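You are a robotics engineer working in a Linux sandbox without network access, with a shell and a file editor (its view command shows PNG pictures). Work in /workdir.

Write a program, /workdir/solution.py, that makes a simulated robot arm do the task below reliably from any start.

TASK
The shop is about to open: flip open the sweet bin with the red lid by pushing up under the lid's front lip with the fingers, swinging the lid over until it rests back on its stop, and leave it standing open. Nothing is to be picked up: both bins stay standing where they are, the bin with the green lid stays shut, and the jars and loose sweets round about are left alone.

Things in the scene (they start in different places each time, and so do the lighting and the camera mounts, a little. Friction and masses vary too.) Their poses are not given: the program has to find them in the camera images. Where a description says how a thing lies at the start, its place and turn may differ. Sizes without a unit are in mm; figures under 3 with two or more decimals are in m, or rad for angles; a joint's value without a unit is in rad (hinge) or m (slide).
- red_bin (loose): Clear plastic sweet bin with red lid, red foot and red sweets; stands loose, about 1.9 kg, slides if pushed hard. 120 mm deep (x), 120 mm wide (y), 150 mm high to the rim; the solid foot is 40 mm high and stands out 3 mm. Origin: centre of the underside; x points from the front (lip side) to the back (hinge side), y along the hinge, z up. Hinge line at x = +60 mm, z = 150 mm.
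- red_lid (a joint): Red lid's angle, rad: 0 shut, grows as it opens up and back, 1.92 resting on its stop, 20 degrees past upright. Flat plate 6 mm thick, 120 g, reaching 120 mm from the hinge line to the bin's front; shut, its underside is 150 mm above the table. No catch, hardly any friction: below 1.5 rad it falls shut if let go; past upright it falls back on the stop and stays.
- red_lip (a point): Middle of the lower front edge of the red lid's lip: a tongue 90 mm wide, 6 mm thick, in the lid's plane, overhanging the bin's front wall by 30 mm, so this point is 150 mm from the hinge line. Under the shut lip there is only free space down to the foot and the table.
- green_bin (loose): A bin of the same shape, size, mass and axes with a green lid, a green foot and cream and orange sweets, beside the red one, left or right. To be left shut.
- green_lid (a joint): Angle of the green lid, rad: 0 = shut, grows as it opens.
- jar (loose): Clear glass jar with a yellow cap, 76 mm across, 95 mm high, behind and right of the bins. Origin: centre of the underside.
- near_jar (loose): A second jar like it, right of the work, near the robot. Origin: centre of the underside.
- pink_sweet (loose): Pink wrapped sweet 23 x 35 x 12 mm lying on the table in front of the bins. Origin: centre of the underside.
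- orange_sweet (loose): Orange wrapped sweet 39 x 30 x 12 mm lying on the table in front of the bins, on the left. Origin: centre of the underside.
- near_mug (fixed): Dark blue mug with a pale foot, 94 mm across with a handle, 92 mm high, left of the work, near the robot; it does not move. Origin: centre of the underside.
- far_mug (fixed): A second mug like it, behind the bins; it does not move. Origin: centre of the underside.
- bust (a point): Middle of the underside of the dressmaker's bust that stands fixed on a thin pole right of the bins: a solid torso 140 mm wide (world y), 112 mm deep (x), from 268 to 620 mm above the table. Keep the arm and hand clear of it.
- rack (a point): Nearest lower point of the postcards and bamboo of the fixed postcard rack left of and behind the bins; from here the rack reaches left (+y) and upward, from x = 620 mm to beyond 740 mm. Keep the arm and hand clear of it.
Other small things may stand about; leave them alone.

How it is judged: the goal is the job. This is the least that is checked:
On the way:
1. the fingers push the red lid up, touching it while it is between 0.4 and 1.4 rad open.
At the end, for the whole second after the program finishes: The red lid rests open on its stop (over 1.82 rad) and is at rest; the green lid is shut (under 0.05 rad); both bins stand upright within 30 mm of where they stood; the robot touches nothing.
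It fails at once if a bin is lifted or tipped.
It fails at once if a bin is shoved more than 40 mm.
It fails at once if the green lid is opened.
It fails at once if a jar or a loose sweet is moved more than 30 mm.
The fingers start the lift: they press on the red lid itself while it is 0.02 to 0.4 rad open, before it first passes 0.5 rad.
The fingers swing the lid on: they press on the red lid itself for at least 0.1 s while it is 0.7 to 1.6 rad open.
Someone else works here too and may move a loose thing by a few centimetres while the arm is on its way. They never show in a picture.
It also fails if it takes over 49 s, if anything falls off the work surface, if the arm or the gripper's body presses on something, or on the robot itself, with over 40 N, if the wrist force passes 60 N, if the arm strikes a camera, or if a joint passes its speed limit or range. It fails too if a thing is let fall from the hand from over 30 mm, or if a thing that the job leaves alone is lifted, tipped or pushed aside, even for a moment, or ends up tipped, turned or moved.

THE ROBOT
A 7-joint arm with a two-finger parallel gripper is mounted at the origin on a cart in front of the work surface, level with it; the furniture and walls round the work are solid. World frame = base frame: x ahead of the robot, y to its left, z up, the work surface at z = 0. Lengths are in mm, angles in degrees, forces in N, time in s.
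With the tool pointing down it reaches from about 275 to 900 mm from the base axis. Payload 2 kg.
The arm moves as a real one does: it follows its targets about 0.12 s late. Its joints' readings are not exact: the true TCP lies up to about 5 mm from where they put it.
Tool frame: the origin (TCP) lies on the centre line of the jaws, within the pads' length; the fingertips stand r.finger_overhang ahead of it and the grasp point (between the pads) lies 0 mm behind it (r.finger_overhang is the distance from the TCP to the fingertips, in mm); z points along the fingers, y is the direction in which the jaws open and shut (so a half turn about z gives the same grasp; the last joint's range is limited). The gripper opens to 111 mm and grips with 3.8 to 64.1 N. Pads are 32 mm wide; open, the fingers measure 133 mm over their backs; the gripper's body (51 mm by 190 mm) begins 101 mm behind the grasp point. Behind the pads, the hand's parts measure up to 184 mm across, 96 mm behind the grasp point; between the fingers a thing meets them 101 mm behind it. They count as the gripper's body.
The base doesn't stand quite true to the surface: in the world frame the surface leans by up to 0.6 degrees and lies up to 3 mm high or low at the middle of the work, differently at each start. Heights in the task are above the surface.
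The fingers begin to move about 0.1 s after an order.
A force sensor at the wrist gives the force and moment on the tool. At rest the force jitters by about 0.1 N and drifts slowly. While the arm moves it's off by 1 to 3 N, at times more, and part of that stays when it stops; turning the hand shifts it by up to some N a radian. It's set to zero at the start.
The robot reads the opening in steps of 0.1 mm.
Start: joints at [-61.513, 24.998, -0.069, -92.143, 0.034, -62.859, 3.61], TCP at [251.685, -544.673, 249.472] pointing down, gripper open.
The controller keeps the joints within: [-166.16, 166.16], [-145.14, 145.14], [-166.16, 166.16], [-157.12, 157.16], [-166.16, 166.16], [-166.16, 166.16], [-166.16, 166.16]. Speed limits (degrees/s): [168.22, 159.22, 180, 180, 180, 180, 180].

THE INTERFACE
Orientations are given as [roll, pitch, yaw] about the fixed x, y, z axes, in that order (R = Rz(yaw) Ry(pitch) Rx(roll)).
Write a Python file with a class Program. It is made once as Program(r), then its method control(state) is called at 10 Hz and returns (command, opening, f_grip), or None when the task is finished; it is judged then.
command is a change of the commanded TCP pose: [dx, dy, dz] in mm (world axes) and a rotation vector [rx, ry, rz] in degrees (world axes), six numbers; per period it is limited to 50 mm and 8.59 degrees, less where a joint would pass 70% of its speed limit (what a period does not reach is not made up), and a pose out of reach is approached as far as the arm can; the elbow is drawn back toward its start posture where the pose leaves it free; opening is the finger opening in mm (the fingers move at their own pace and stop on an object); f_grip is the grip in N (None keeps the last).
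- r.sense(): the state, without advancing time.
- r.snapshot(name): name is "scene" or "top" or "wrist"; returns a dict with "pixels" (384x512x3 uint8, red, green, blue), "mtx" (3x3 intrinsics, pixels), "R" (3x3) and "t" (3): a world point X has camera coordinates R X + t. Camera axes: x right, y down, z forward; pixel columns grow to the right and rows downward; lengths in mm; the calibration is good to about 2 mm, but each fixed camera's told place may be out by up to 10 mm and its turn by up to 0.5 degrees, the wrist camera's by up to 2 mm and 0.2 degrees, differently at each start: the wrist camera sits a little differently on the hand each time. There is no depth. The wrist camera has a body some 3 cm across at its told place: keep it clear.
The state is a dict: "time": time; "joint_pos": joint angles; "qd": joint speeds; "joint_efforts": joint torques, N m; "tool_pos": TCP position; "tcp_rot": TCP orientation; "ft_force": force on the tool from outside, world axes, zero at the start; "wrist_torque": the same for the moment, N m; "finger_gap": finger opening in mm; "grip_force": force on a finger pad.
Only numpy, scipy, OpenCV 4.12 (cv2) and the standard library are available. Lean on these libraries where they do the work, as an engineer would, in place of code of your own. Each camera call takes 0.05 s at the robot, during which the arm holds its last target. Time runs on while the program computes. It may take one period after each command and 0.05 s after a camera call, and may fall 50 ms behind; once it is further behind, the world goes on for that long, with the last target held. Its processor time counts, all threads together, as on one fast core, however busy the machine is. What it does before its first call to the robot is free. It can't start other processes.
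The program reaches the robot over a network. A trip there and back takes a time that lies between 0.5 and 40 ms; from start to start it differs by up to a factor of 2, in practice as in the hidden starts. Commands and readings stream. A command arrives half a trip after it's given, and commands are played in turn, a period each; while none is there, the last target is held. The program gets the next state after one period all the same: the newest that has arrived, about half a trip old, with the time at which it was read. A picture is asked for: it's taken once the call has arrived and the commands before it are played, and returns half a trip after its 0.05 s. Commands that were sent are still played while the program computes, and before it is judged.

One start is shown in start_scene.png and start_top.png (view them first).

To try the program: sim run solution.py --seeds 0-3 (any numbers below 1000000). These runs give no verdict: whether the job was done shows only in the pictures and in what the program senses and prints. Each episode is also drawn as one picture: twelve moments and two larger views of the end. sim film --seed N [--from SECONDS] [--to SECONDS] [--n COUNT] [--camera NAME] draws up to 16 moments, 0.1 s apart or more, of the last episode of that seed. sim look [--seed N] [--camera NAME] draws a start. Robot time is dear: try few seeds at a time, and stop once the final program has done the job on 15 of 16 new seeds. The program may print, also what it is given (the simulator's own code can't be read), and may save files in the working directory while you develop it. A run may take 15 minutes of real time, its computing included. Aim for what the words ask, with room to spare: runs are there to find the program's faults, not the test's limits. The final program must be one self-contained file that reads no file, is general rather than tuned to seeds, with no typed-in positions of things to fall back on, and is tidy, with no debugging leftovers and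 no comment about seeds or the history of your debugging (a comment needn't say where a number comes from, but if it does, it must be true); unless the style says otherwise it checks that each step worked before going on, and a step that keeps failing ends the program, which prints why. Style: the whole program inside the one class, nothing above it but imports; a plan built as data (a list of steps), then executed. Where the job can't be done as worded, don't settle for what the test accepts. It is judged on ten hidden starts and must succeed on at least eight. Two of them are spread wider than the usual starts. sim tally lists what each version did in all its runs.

View /workdir/start_scene.png

View /workdir/start_top.png

```bash
cd /workdir; ls -la; sim --help; sim run --help; sim look --help; sim film --help; nproc; python3 -c "import cv2,scipy;print(cv2.__version__,scipy.__version__)"
```

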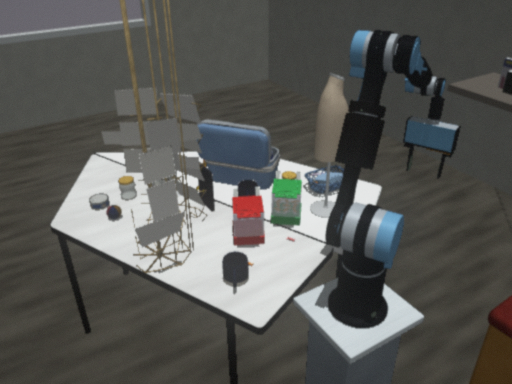

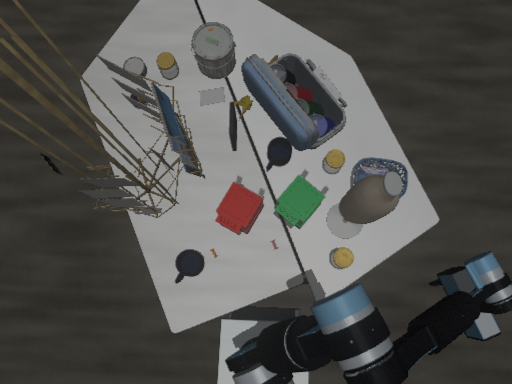

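```text
total 540
drwxr-xr-x  3 agent agent   4096 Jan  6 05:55 .
drwxr-xr-x 23 root  root    4096 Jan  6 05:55 ..
drwxr-xr-x  2 agent agent   4096 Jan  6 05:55 pics
-rw-r--r--  1 agent agent 283224 Jan  1  1970 start_scene.png
-rw-r--r--  1 agent agent 253781 Jan  1  1970 start_top.png
usage: sim [-h] {run,look,film,tally} ...

positional arguments:
  {run,look,film,tally}

options:
  -h, --help            show this help message and exit
usage: sim run [-h] [--seeds SEEDS] [--film] program

positional arguments:
  program

options:
  -h, --help     show this help message and exit
  --seeds SEEDS
  --film
usage: sim look [-h] [--seed SEED] [--camera CAMERA]

options:
  -h, --help       show this help message and exit
  --seed SEED
  --camera CAMERA
usage: sim film [-h] [--seed SEED] [--from START] [--to STOP] [--n N]
                [--camera CAMERA]

options:
  -h, --help       show this help message and exit
  --seed SEED
  --from START
  --to STOP
  --n N
  --camera CAMERA
4
4.12.0 1.16.1
```

```bash
cd /workdir; mkdir -p d; cat > probe.py <<'E'
import numpy as np, pickle, os, time
class Program:
    def __init__(s,r):
        s.r=r
        d={n:r.snapshot(n) for n in ("scene","top","wrist")}
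        d['state']=r.sense()
        k=len(os.listdir('d'))
        pickle.dump(d,open('d/p%02d.pkl'%k,'wb'))
        np.set_printoptions(precision=3,suppress=True)
        if k==0:
            print(d['state'], r.finger_overhang, dir(r))
            for n in ("scene","top","wrist"):
                c=d[n];print(n,c['mtx'],c['R'],c['t'],-np.array(c['R']).T@c['t'])
    def control(s,st): return None
E
sim run probe.py --seeds 0-0; ls d pics; for i in 1 2; do sim look --seed $i --camera top; done
```

```text
seed 0: ran (1.47 s)
  peaks (forces smoothed over 0.04 s; joint_speed as a share of its limit): {'wrist_N': 0.02, 'joint_speed': 0.0}
  printed:
    {'time': 0.1667, 'joint_pos': array([-61.513,  25.   ,  -0.065, -92.144,   0.041, -62.86 ,   3.609]), 'qd': array([-0.002, -0.046, -0.02 , -0.021,  0.01 , -0.026,  0.015]), 'joint_efforts': array([ -0.135, -44.665,  -2.081,  15.249,  -0.709,   0.009,  -0.012]), 'tool_pos': array([ 251.741, -544.633,  249.437]), 'tcp_rot': array([-179.991,    0.005,  -65.2  ]), 'ft_force': array([0.112, 0.027, 0.072]), 'wrist_torque': array([-0.014,  0.012,  0.01 ]), 'grip_force': 0.0, 'finger_gap': 111.10800000000002} 11.0 ['PlanningError', '__class__', '__delattr__', '__dict__', '__dir__', '__doc__', '__eq__', '__format__', '__ge__', '__getattribute__', '__getstate__', '__gt__', '__hash__', '__init__', '__init_subclass__', '__le__', '__lt__', '__module__', '__ne__', '__new__', '__reduce__', '__reduce_ex__', '__repr__', '__setattr__', '__sizeof__', '__str__', '__subclasshook__', '__weakref__', 'finger_overhang', 'sense', 'snapshot']
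    scene [[465.786   0.    256.406]
     [  0.    465.786 189.299]
     [  0.      0.      1.   ]] [[-0.543 -0.839 -0.03 ]
     [-0.427  0.307 -0.851]
     [ 0.723 -0.449 -0.525]] [ 305.279  377.926 1570.555] [-808.146  845.473 1155.31 ]
    top [[442.628   0.    261.758]
     [  0.    442.628 187.685]
     [  0.      0.      1.   ]] [[-0.006 -1.    -0.005]
     [-0.977  0.007 -0.214]
     [ 0.214  0.003 -0.977]] [  34.333  621.832 1568.416] [ 272.29    24.731 1665.242]
    wrist [[308.921   0.    253.252]
     [  0.    308.921 184.295]
     [  0.      0.      1.   ]] [[-0.908 -0.419 -0.   ]
     [-0.406  0.879  0.249]
     [-0.104  0.226 -0.969]] [-14.767 548.832 590.962] [ 271.061 -622.394  435.686]
1 run
d:
p00.pkl

pics:
picture: /workdir/pics/look_1.png
picture: /workdir/pics/look_2.png
```

```bash
cd /workdir; sim run probe.py --seeds 1-7 | grep seed; cat > v.py <<'E'
import pickle,cv2,numpy as np,glob
D=[pickle.load(open(f,'rb')) for f in sorted(glob.glob('d/p*.pkl'))]
def crop(d,n,x,y,w,h,s): return cv2.resize(d[n]['pixels'][y:y+h,x:x+w,::-1],None,fx=s,fy=s,interpolation=cv2.INTER_CUBIC)
T=[crop(d,'top',150,120,240,200,2) for d in D]
cv2.imwrite('a.png',np.vstack([np.hstack(T[:4]),np.hstack(T[4:8])]))
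T=[crop(d,'scene',150,110,240,200,2) for d in D]
cv2.imwrite('b.png',np.vstack([np.hstack(T[:4]),np.hstack(T[4:8])]))
cv2.imwrite('c.png',D[0]['wrist']['pixels'][...,::-1])
for d in D:
  print([np.round(-np.array(d[n]['R']).T@d[n]['t']) for n in ('scene','top','wrist')], d['state']['joint_pos'].round(1))
E
python3 v.py; ls pics
```

View /workdir/a.png

View /workdir/b.png

View /workdir/c.png

```text
seed 1: ran (1.47 s)
seed 2: ran (1.47 s)
seed 3: ran (1.47 s)
seed 4: ran (1.47 s)
seed 5: ran (1.47 s)
seed 6: ran (1.48 s)
seed 7: ran (1.47 s)
[array([-808.,  845., 1155.]), array([ 272.,   25., 1665.]), array([ 271., -622.,  436.])] [-61.5  25.   -0.1 -92.1   0.  -62.9   3.6]
[array([-781.,  872., 1157.]), array([ 281.,   26., 1657.]), array([ 271., -622.,  435.])] [-61.5  25.   -0.1 -92.2   0.  -62.9   3.6]
[array([-816.,  847., 1155.]), array([ 254.,    4., 1687.]), array([ 271., -622.,  435.])] [-61.5  25.   -0.1 -92.2   0.  -62.9   3.6]
[array([-815.,  864., 1143.]), array([ 255.,   10., 1677.]), array([ 271., -622.,  436.])] [-61.5  25.   -0.1 -92.1   0.  -62.9   3.6]
[array([-790.,  879., 1181.]), array([ 280.,   25., 1654.]), array([ 271., -622.,  435.])] [-61.5  25.   -0.1 -92.2   0.  -62.9   3.6]
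[array([-799.,  872., 1154.]), array([ 246.,    7., 1680.]), array([ 271., -622.,  435.])] [-61.5  25.   -0.1 -92.2   0.  -62.9   3.6]
[array([-781.,  881., 1186.]), array([2.640e+02, 1.000e+00, 1.689e+03]), array([ 271., -622.,  435.])] [-61.5  25.   -0.1 -92.2   0.  -62.9   3.6]
[array([-829.,  853., 1144.]), array([ 259.,   18., 1652.]), array([ 271., -622.,  435.])] [-61.5  25.   -0.1 -92.2   0.  -62.9   3.6]
look_1.png
look_2.png
```

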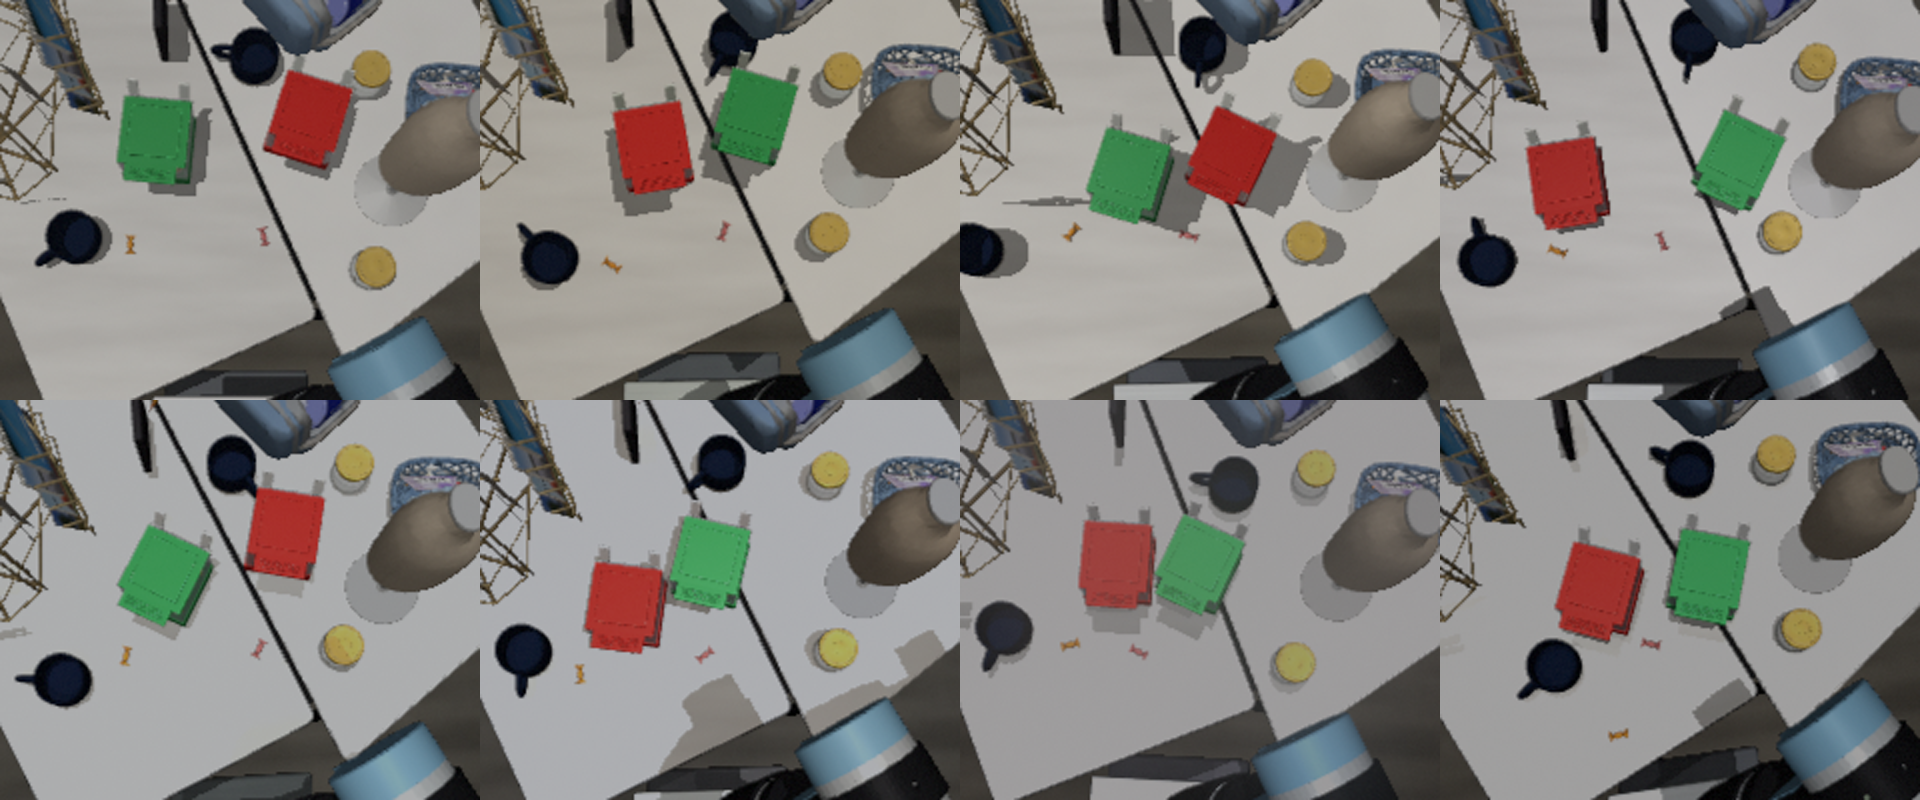

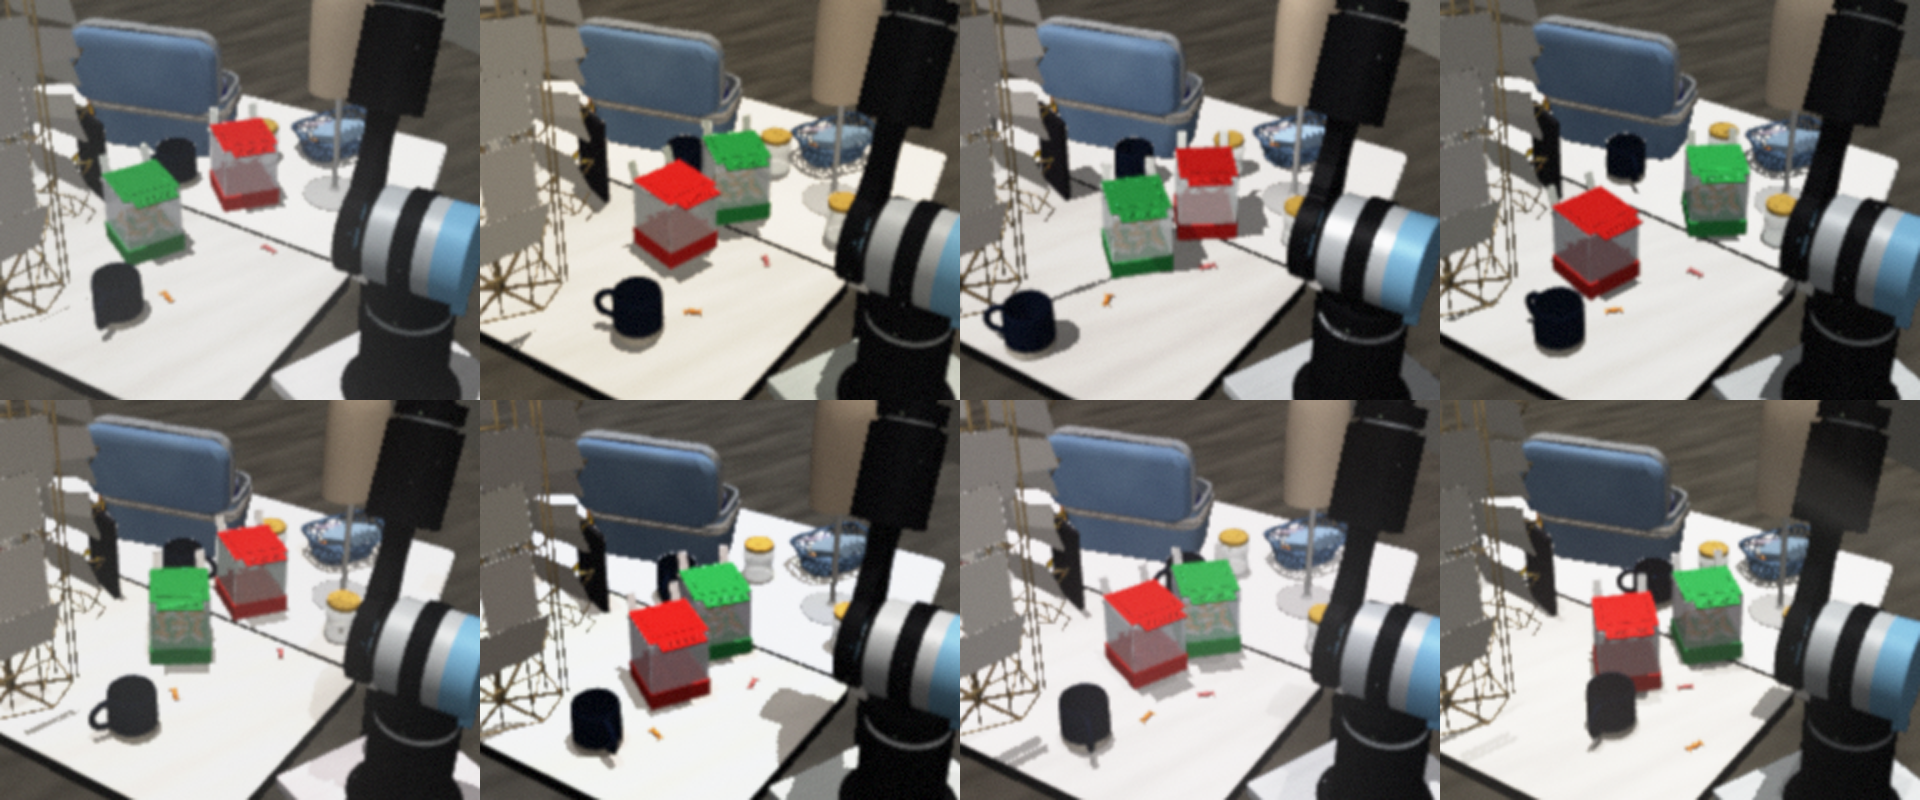

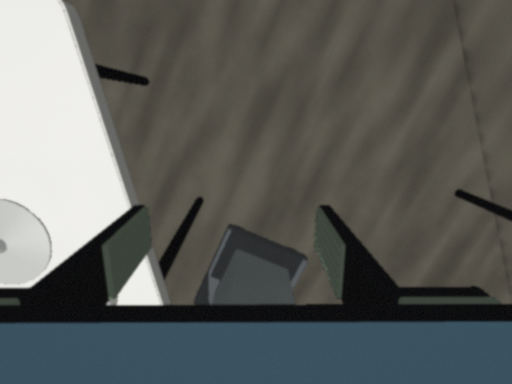

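```bash
cd /workdir; cat > v2.py <<'E'
import pickle,cv2,numpy as np,glob
D=[pickle.load(open(f,'rb')) for f in sorted(glob.glob('d/p*.pkl'))]
def ortho(c,z,x0=850,y0=350,w=850,h=650):
    K,R,t=map(np.array,(c['mtx'],c['R'],c['t']))
    H=K@np.c_[R[:,0],R[:,1],R[:,2]*z+t]@np.array([[0,-1,x0],[-1,0,y0],[0,0,1.]])
    im=cv2.warpPerspective(c['pixels'][...,::-1],H,(w,h),flags=cv2.WARP_INVERSE_MAP|cv2.INTER_LINEAR)
    for x in range(200,900,100): cv2.line(im,(0,x0-x),(w,x0-x),(255,255,0),1);cv2.putText(im,str(x),(0,x0-x),0,.5,(0,0,0))
    for y in range(-500,400,100): cv2.line(im,(y0-y,0),(y0-y,h),(255,255,0),1);cv2.putText(im,str(y),(y0-y,12),0,.5,(0,0,0))
    return im
cv2.imwrite('a.png',np.vstack([np.hstack([ortho(D[i]['top'],z) for z in (0,156)]) for i in (0,2)]))
for d in D:
    c=d['top'];o=ortho(c,156)
    h=cv2.cvtColor(o,cv2.COLOR_BGR2HSV)
    m=(((h[...,0]<8)|(h[...,0]>172))&(h[...,1]>120)).astype('u1')
    m=cv2.morphologyEx(m,cv2.MORPH_CLOSE,np.ones((3,3)))
    cs=cv2.findContours(m,0,1)[0];r=cv2.minAreaRect(max(cs,key=cv2.contourArea));print(round(850-r[0][1]),round(350-r[0][0]),np.round(r[1]),round(r[2]))
cv2.imwrite('b.png',np.hstack([cv2.resize(D[0]['scene']['pixels'][:330,260:480,::-1],None,fx=3,fy=3,interpolation=cv2.INTER_CUBIC),cv2.resize(D[0]['top']['pixels'][54:384,200:512,::-1],None,fx=3,fy=3,interpolation=cv2.INTER_CUBIC)]))
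E
python3 v2.py
```

View /workdir/a.png

View /workdir/b.png

```text
632 -117 [120. 154.] 18
545 109 [150. 120.] 81
548 -57 [124. 152.] 28
494 180 [150. 127.] 80
598 -94 [121. 149.] 13
468 154 [132. 149.] 9
521 122 [148. 125.] 90
498 120 [131. 151.] 22
```

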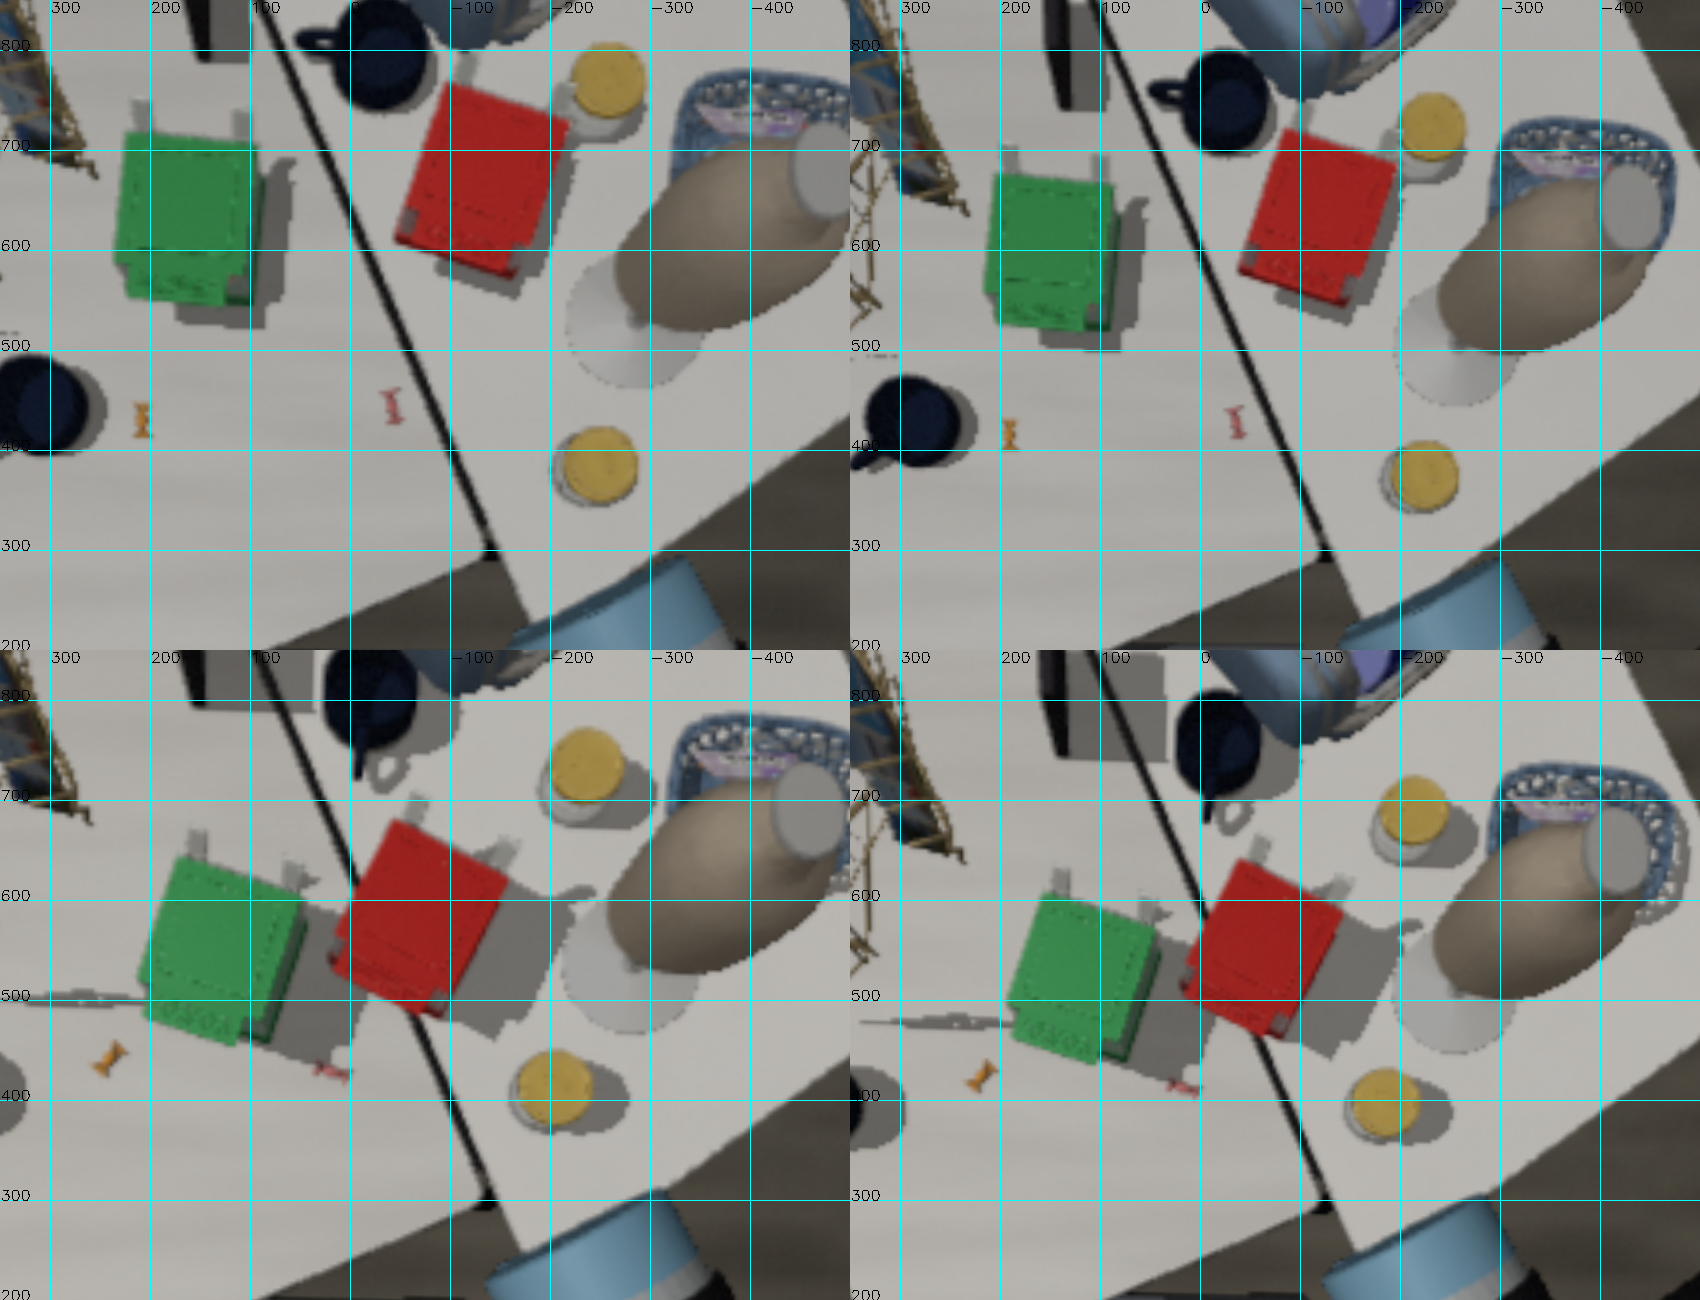

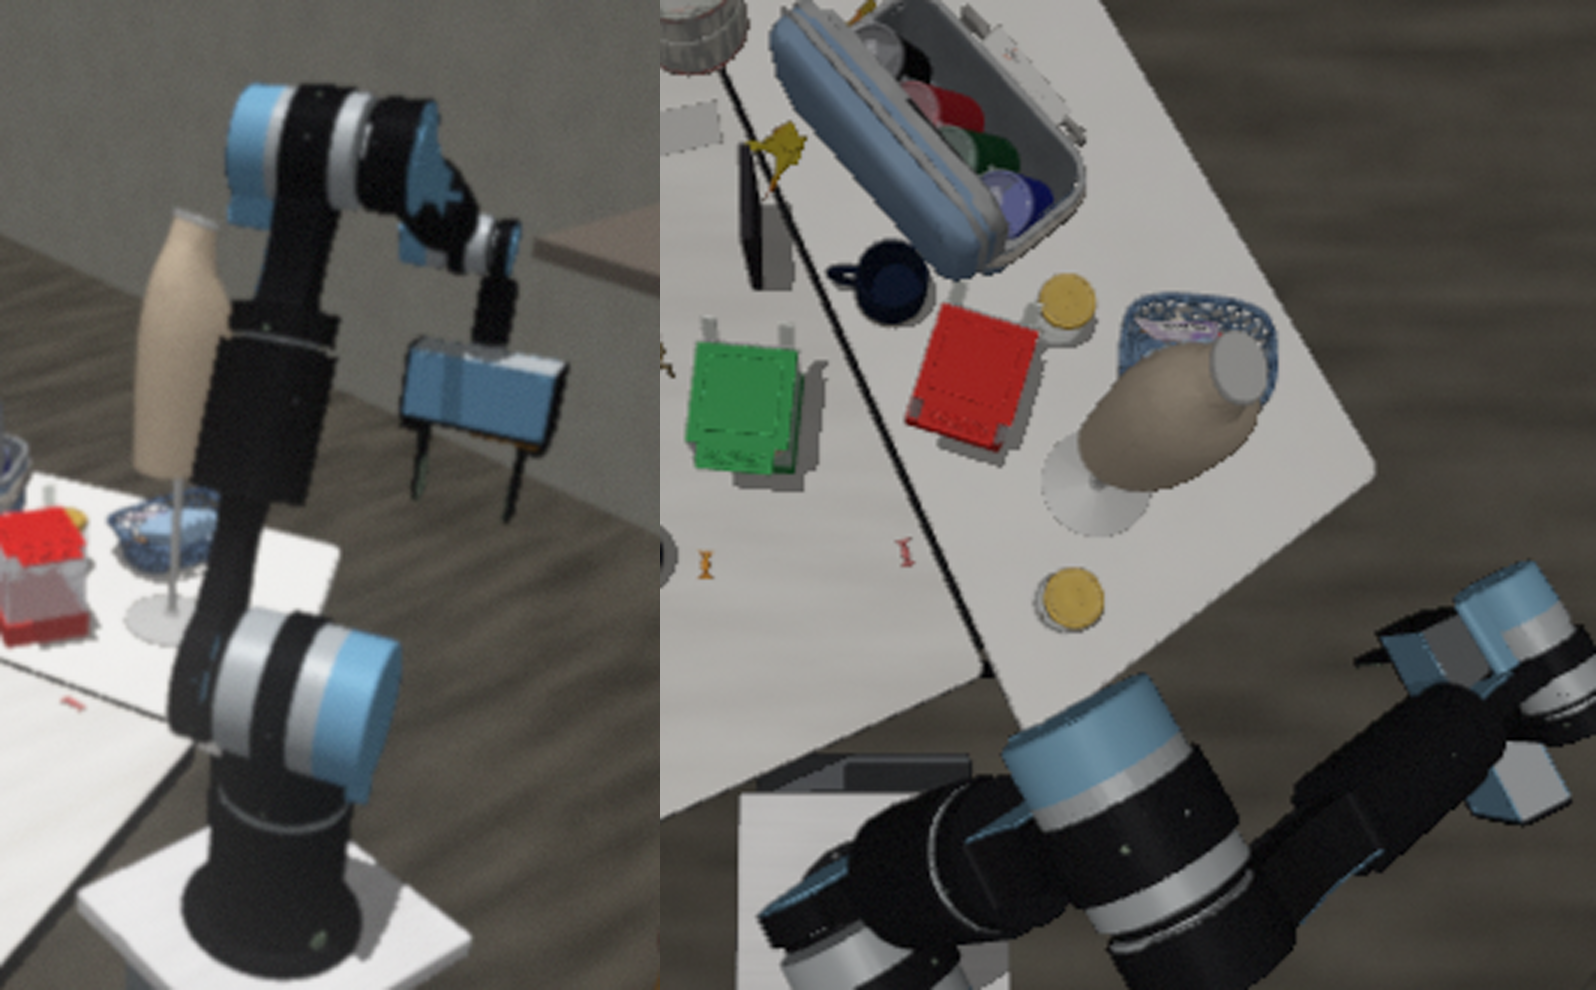

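```bash
cd /workdir; cat > probe2.py <<'E'
import numpy as np, pickle, os
from scipy.spatial.transform import Rotation as Rot
def ori(head,al,spin=0): return Rot.from_euler('ZYZ',[head,180-(90-al),180+spin],degrees=True)
class Program:
    def __init__(s,r):
        s.r=r;s.log=[];s.pics=[];s.g=s.run();s.op=0
    def move(s,p,R,T):
        p0,R0=s.p,s.R;n=int(T*10);rv=(R*R0.inv()).as_rotvec()
        for i in range(1,n+1):
            u=i/n;u=u*u*(3-2*u)
            pn=p0+(np.array(p)-p0)*u;Rn=Rot.from_rotvec(rv*u)*R0
            c=np.r_[pn-s.p,(Rn*s.R.inv()).as_rotvec(degrees=True)];s.p,s.R=pn,Rn
            yield c
    def snap(s):
        for i in range(5): yield np.zeros(6)
        s.pics.append({**{n:s.r.snapshot(n) for n in('wrist','scene','top')},'state':s.st})
        print(s.st['joint_pos'].round(1),(s.st['tool_pos']-s.p).round(1),s.st['tcp_rot'].round(1),s.st['ft_force'].round(1))
    def run(s):
        s.p=np.array(s.st['tool_pos']);s.R=Rot.from_euler('xyz',s.st['tcp_rot'],degrees=True)
        P=lambda r,a,z:[r*np.cos(np.radians(a)),r*np.sin(np.radians(a)),z]
        yield from s.move(P(360,-65,330),ori(-65,90),2)
        yield from s.move(P(360,-32,330),ori(-32,90),1.5)
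        yield from s.move(P(360,0,330),ori(0,90),1.5)
        yield from s.snap()
        yield from s.move([430,50,300],ori(0,65),1.5)
        yield from s.snap()
        yield from s.move([450,80,260],ori(-25,55),1.5)
        yield from s.snap()
        yield from s.move([470,80,260],ori(25,55,-40),2.5)
        yield from s.snap()
        yield from s.move([490,0,230],ori(-10,45),2.5)
        yield from s.snap()
        pickle.dump((s.log,s.pics),open('d/m0.pkl','wb'))
    def control(s,st):
        s.st=st;s.log.append(st);c=next(s.g,None)
        return None if c is None else (c,s.op,10)
E
python3 -c "
from probe2 import *
print(ori(-65,90).as_euler('xyz',degrees=True),ori(0,45).as_matrix().round(2))"
```

```text
[180.   0. -65.] [[ 0.71  0.    0.71]
 [ 0.   -1.    0.  ]
 [ 0.71  0.   -0.71]]
```

```bash
cd /workdir; sim run probe2.py --seeds 0-0; cat > v3.py <<'E'
import pickle,cv2,numpy as np
L,P=pickle.load(open('d/m0.pkl','rb'))
cv2.imwrite('a.png',np.vstack([np.hstack([p[n]['pixels'][...,::-1] for p in P[1:]]) for n in('wrist','scene','top')]))
E
python3 v3.py
```

View /workdir/a.png

```text
seed 0: ran (17.67 s)
  peaks (forces smoothed over 0.04 s; joint_speed as a share of its limit): {'wrist_N': 0.94, 'joint_speed': 0.7}
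  printed:
    [  -3.8   -5.1    9.2 -117.4    0.9  -67.7    5.1] [-0.2 -0.3  0.1] [180.  -0.  -0.] [-7.4 -3.  -0.3]
    [  10.7   -9.1    5.8 -131.6  -10.9  -33.9   24.5] [-0.4 -0.1 -0.2] [180. -25.   0.] [-6.1 -2.4 -2.6]
    [  16.9   -1.9   17.2 -141.4  -57.5  -35.1  106.2] [-0.  -0.   0.3] [-180.  -35.  -25.] [-3.5 -1.7 -2.9]
    [ 3.070e+01  1.000e-01 -1.900e+01 -1.328e+02  1.390e+01 -1.120e+01
     -5.250e+01] [ 0.6 -8.5  1.5] [157.1 -28.8  57.4] [-6.2 -8.8 -4. ]
    [  67.6   26.5  -57.  -133.5   18.     5.    23.7] [ 0.2 -8.5  0.9] [-174.8  -42.1  -23.3] [-3.7 -1.1 -3.7]
seed 0 drawn, picture: /workdir/pics/film_9_0.png
1 run
```

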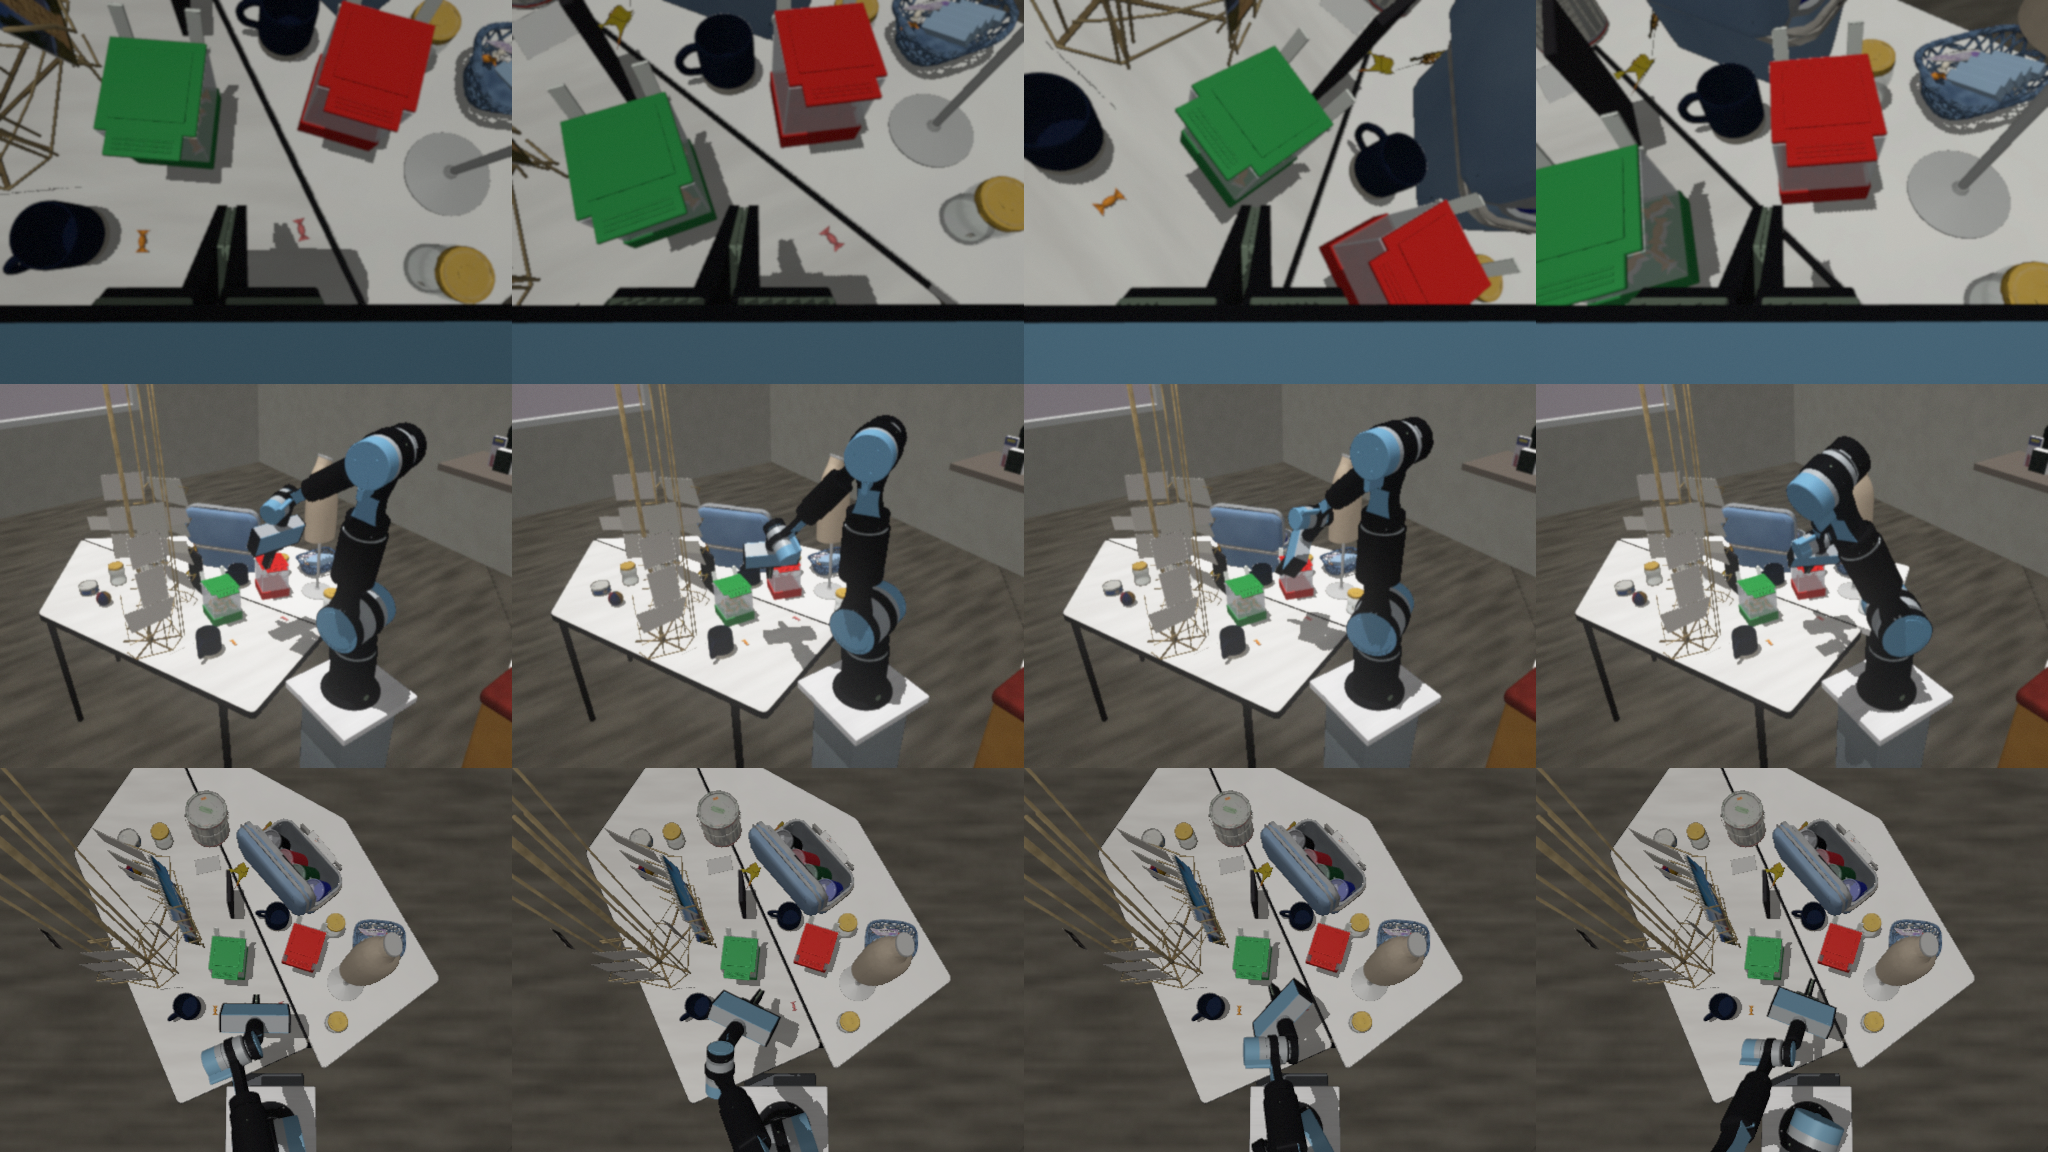

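```bash
cd /workdir; cat > fit.py <<'E'
import pickle,numpy as np,itertools
from scipy.spatial.transform import Rotation as Rot
np.set_printoptions(precision=2,suppress=True,linewidth=150)
L,P=pickle.load(open('d/m0.pkl','rb'))
Q=np.radians([s['joint_pos'] for s in L]);X=np.array([s['tool_pos'] for s in L]);R=Rot.from_euler('xyz',[s['tcp_rot'] for s in L],degrees=True)
best=[]
for sg in itertools.product([1,-1],repeat=6):
    sg=(1,)+sg;r=Rot.identity(len(Q));Rs=[]
    for i in range(7):
        r=r*Rot.from_euler('zy'[i%2],sg[i]*Q[:,i]);Rs.append(r)
    E=r.inv()*R;m=E.mean();best.append(((E*m.inv()).magnitude().max(),sg,m,Rs))
best.sort(key=lambda b:b[0])
for b in best[:3]:print(b[0],b[1],b[2].as_euler('xyz',degrees=True))
_,sg,m,Rs=best[0]
M=[r.as_matrix() for r in Rs]
cols=[(np.tile([0,0,1.],(len(Q),1)),'base z')]+[(M[i][:,:,j],f'{i+1}{"xyz"[j]}') for i,j in [(0,0),(0,1),(1,0),(1,2),(2,0),(2,1),(3,0),(3,2),(4,0),(4,1),(5,0),(5,2),(6,0),(6,1)]]
A=np.stack([c[0].ravel() for c in cols],1);x,*_=np.linalg.lstsq(A,X.ravel(),rcond=None)
print(dict(zip([c[1] for c in cols],x.round(1))),np.abs(A@x-X.ravel()).max())
for s in L[::4]:print(round(s['time'],1),s['joint_pos'],s['tool_pos'],s['ft_force'])
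E
python3 fit.py
```

```text
1.0416050181194638e-15 (1, 1, 1, -1, 1, -1, 1) [  0.   0. 180.]
0.827530318949047 (1, -1, 1, 1, 1, 1, 1) [ -9.45  39.31 176.62]
0.903323734668793 (1, -1, 1, -1, 1, -1, 1) [ -3.12   1.72 177.14]
{'base z': np.float64(307.6), '1x': np.float64(-0.0), '1y': np.float64(90.0), '2x': np.float64(0.0), '2z': np.float64(528.2), '3x': np.float64(0.0), '3y': np.float64(-78.0), '4x': np.float64(0.0), '4z': np.float64(422.2), '5x': np.float64(-0.0), '5y': np.float64(-50.0), '6x': np.float64(-0.0), '6z': np.float64(344.2), '7x': np.float64(0.0), '7y': np.float64(0.0)} 7.958078640513122e-13
0.0 [-61.51  25.    -0.06 -92.14   0.04 -62.86   3.61] [ 251.75 -544.6   249.46] [0. 0. 0.]
0.4 [-61.23  23.62  -0.38 -93.74   0.16 -62.7    3.56] [ 245.97 -532.86  253.48] [-0.82 -0.37  0.49]
0.8 [-59.76  17.94  -1.69 -99.59   0.57 -62.45   3.49] [ 224.99 -486.05  271.48] [-0.76  0.24 -1.05]
1.2 [ -57.53   10.06   -3.34 -106.56    0.68  -63.24    3.94] [ 196.46 -422.98  295.09] [ 1.13  1.3  -0.79]
1.6 [ -55.12    2.26   -4.6  -112.11    0.31  -65.43    5.18] [ 169.77 -363.27  317.12] [-0.02  1.53  0.1 ]
2.0 [ -53.55   -2.31   -5.18 -114.8    -0.21  -67.42    6.35] [ 153.66 -329.36  329.18] [-0.24  0.38 -0.12]
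2.4 [ -51.47   -3.29   -4.23 -115.7    -0.29  -67.68    6.46] [ 165.81 -314.09  329.32] [-0.86 -0.26 -1.22]
2.8 [ -44.91   -5.25    0.36 -117.38   -0.02  -67.82    6.22] [ 218.1  -268.27  330.33] [-0.73  0.02 -2.02]
3.2 [ -37.29   -5.55    4.99 -117.71    0.45  -67.82    5.79] [ 274.73 -216.09  330.39] [-3.97 -0.64 -0.42]
3.6 [ -32.4    -4.55    6.09 -116.9     0.54  -67.67    5.48] [ 305.02 -190.45  329.79] [-4.33 -0.16 -1.11]
4.0 [ -27.66   -5.38    6.25 -117.63    0.56  -67.67    5.27] [ 314.15 -161.24  329.99] [-6.08 -0.06 -0.49]
4.4 [ -19.27   -6.76    9.57 -118.78    1.14  -67.75    4.9 ] [334.63 -90.62 330.51] [-7.28 -0.75 -0.1 ]
4.8 [ -10.85   -6.5    12.36 -118.56    1.4   -67.75    4.69] [352.17 -23.03 330.55] [-7.36 -2.71 -0.87]
5.2 [  -5.99   -5.47   11.3  -117.73    1.16  -67.65    4.81] [359.63  -0.01 329.91] [-7.5  -3.3  -0.32]
5.8 [  -2.89   -4.95    8.45 -117.26    0.77  -67.6     5.21] [360.14   0.2  329.94] [-7.2  -3.09 -0.  ]
6.2 [   0.22   -5.78    6.84 -118.93    0.2   -62.82    6.97] [371.64   8.09 324.8 ] [-7.89 -3.15  1.07]
6.6 [   4.33   -7.94    6.44 -123.87   -2.06  -51.08   11.96] [397.03  26.11 314.19] [-7.89 -3.07 -1.31]
7.0 [   7.5    -9.26    7.27 -129.61   -7.03  -38.56   19.63] [421.12  43.31 303.67] [-6.49 -2.52 -1.65]
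7.4 [   9.33   -9.39    7.12 -131.74  -10.37  -33.91   23.94] [429.82  50.35 300.69] [-5.97 -2.87 -2.54]
8.0 [  11.32   -9.01    5.34 -131.55  -11.17  -33.88   24.83] [429.99  50.04 300.02] [-6.33 -2.51 -2.53]
8.3 [  11.3    -8.91    8.26 -133.96  -18.19  -31.6    37.42] [433.82  54.53 294.44] [-6.79 -3.7  -1.82]
8.8 [   8.91   -7.85   17.09 -139.2   -36.14  -29.41   68.3 ] [440.89  65.43 279.86] [-3.93 -1.63 -2.7 ]
9.2 [  10.07   -4.49   21.97 -141.94  -52.5   -32.46   97.13] [448.12  75.89 265.25] [-3.4  -1.18 -2.81]
9.6 [  14.24   -2.29   19.99 -141.89  -57.15  -34.87  106.02] [449.71  80.12 259.52] [-3.45 -1.47 -3.61]
10.1 [  18.06   -1.63   16.08 -141.22  -57.62  -35.11  106.19] [449.92  80.34 259.98] [-3.48 -0.81 -3.5 ]
10.5 [  20.46   -1.69   12.24 -141.93  -60.76  -32.5   102.79] [451.46  80.35 259.35] [-4.27 -1.92 -3.12]
10.9 [  21.2    -2.88    6.7  -144.19  -69.08  -24.76   93.25] [454.7   80.53 259.82] [-5.03 -3.81 -4.44]
11.3 [  19.57   -3.67   -0.61 -145.6   -79.64  -12.9    78.03] [458.99  80.9  259.87] [-7.82 -5.26 -4.27]
11.7 [  26.46   -2.13  -13.38 -143.21  -65.04   -4.03   42.23] [463.16  73.71 260.24] [-6.15 -7.82 -3.08]
12.1 [  37.92   -0.04  -22.34 -137.44  -20.63   -6.26   -8.04] [467.43  73.45 261.22] [-5.95 -7.88 -4.25]
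12.5 [  33.26    0.34  -21.11 -133.06   11.3   -10.61  -48.6 ] [469.79  69.66 261.34] [-6.46 -7.38 -4.16]
12.9 [  31.07    0.22  -19.34 -132.8    13.91  -11.23  -52.49] [470.45  71.47 261.19] [-6.34 -8.58 -4.17]
13.5 [  29.74   -0.03  -17.98 -133.4    12.72  -10.61  -50.08] [470.39  70.05 260.51] [-6.9  -7.47 -4.11]
13.9 [  30.11   -0.02  -17.63 -137.11   -5.29   -4.98  -23.78] [473.56  58.89 258.22] [-7.7  -7.13 -4.04]
14.3 [  59.69    9.14  -46.7  -137.44  -19.62    2.88    6.41] [474.82  46.09 248.81] [-6.48 -4.77 -3.95]
14.7 [  66.61   16.49  -53.84 -136.74   -3.28    6.12   10.82] [480.4   26.23 242.46] [-5.79 -3.79 -4.87]
15.1 [  67.66   21.79  -55.61 -135.48    9.16    6.57   16.36] [485.41   8.1  236.24] [-5.27 -1.12 -2.89]
15.5 [  67.69   25.35  -56.59 -134.     16.46    5.48   21.36] [488.85  -4.26 231.82] [-3.67 -2.03 -2.99]
15.9 [  67.62   26.47  -56.98 -133.48   18.18    4.97   23.37] [490.06  -8.45 230.78] [-3.64 -1.11 -3.68]
```

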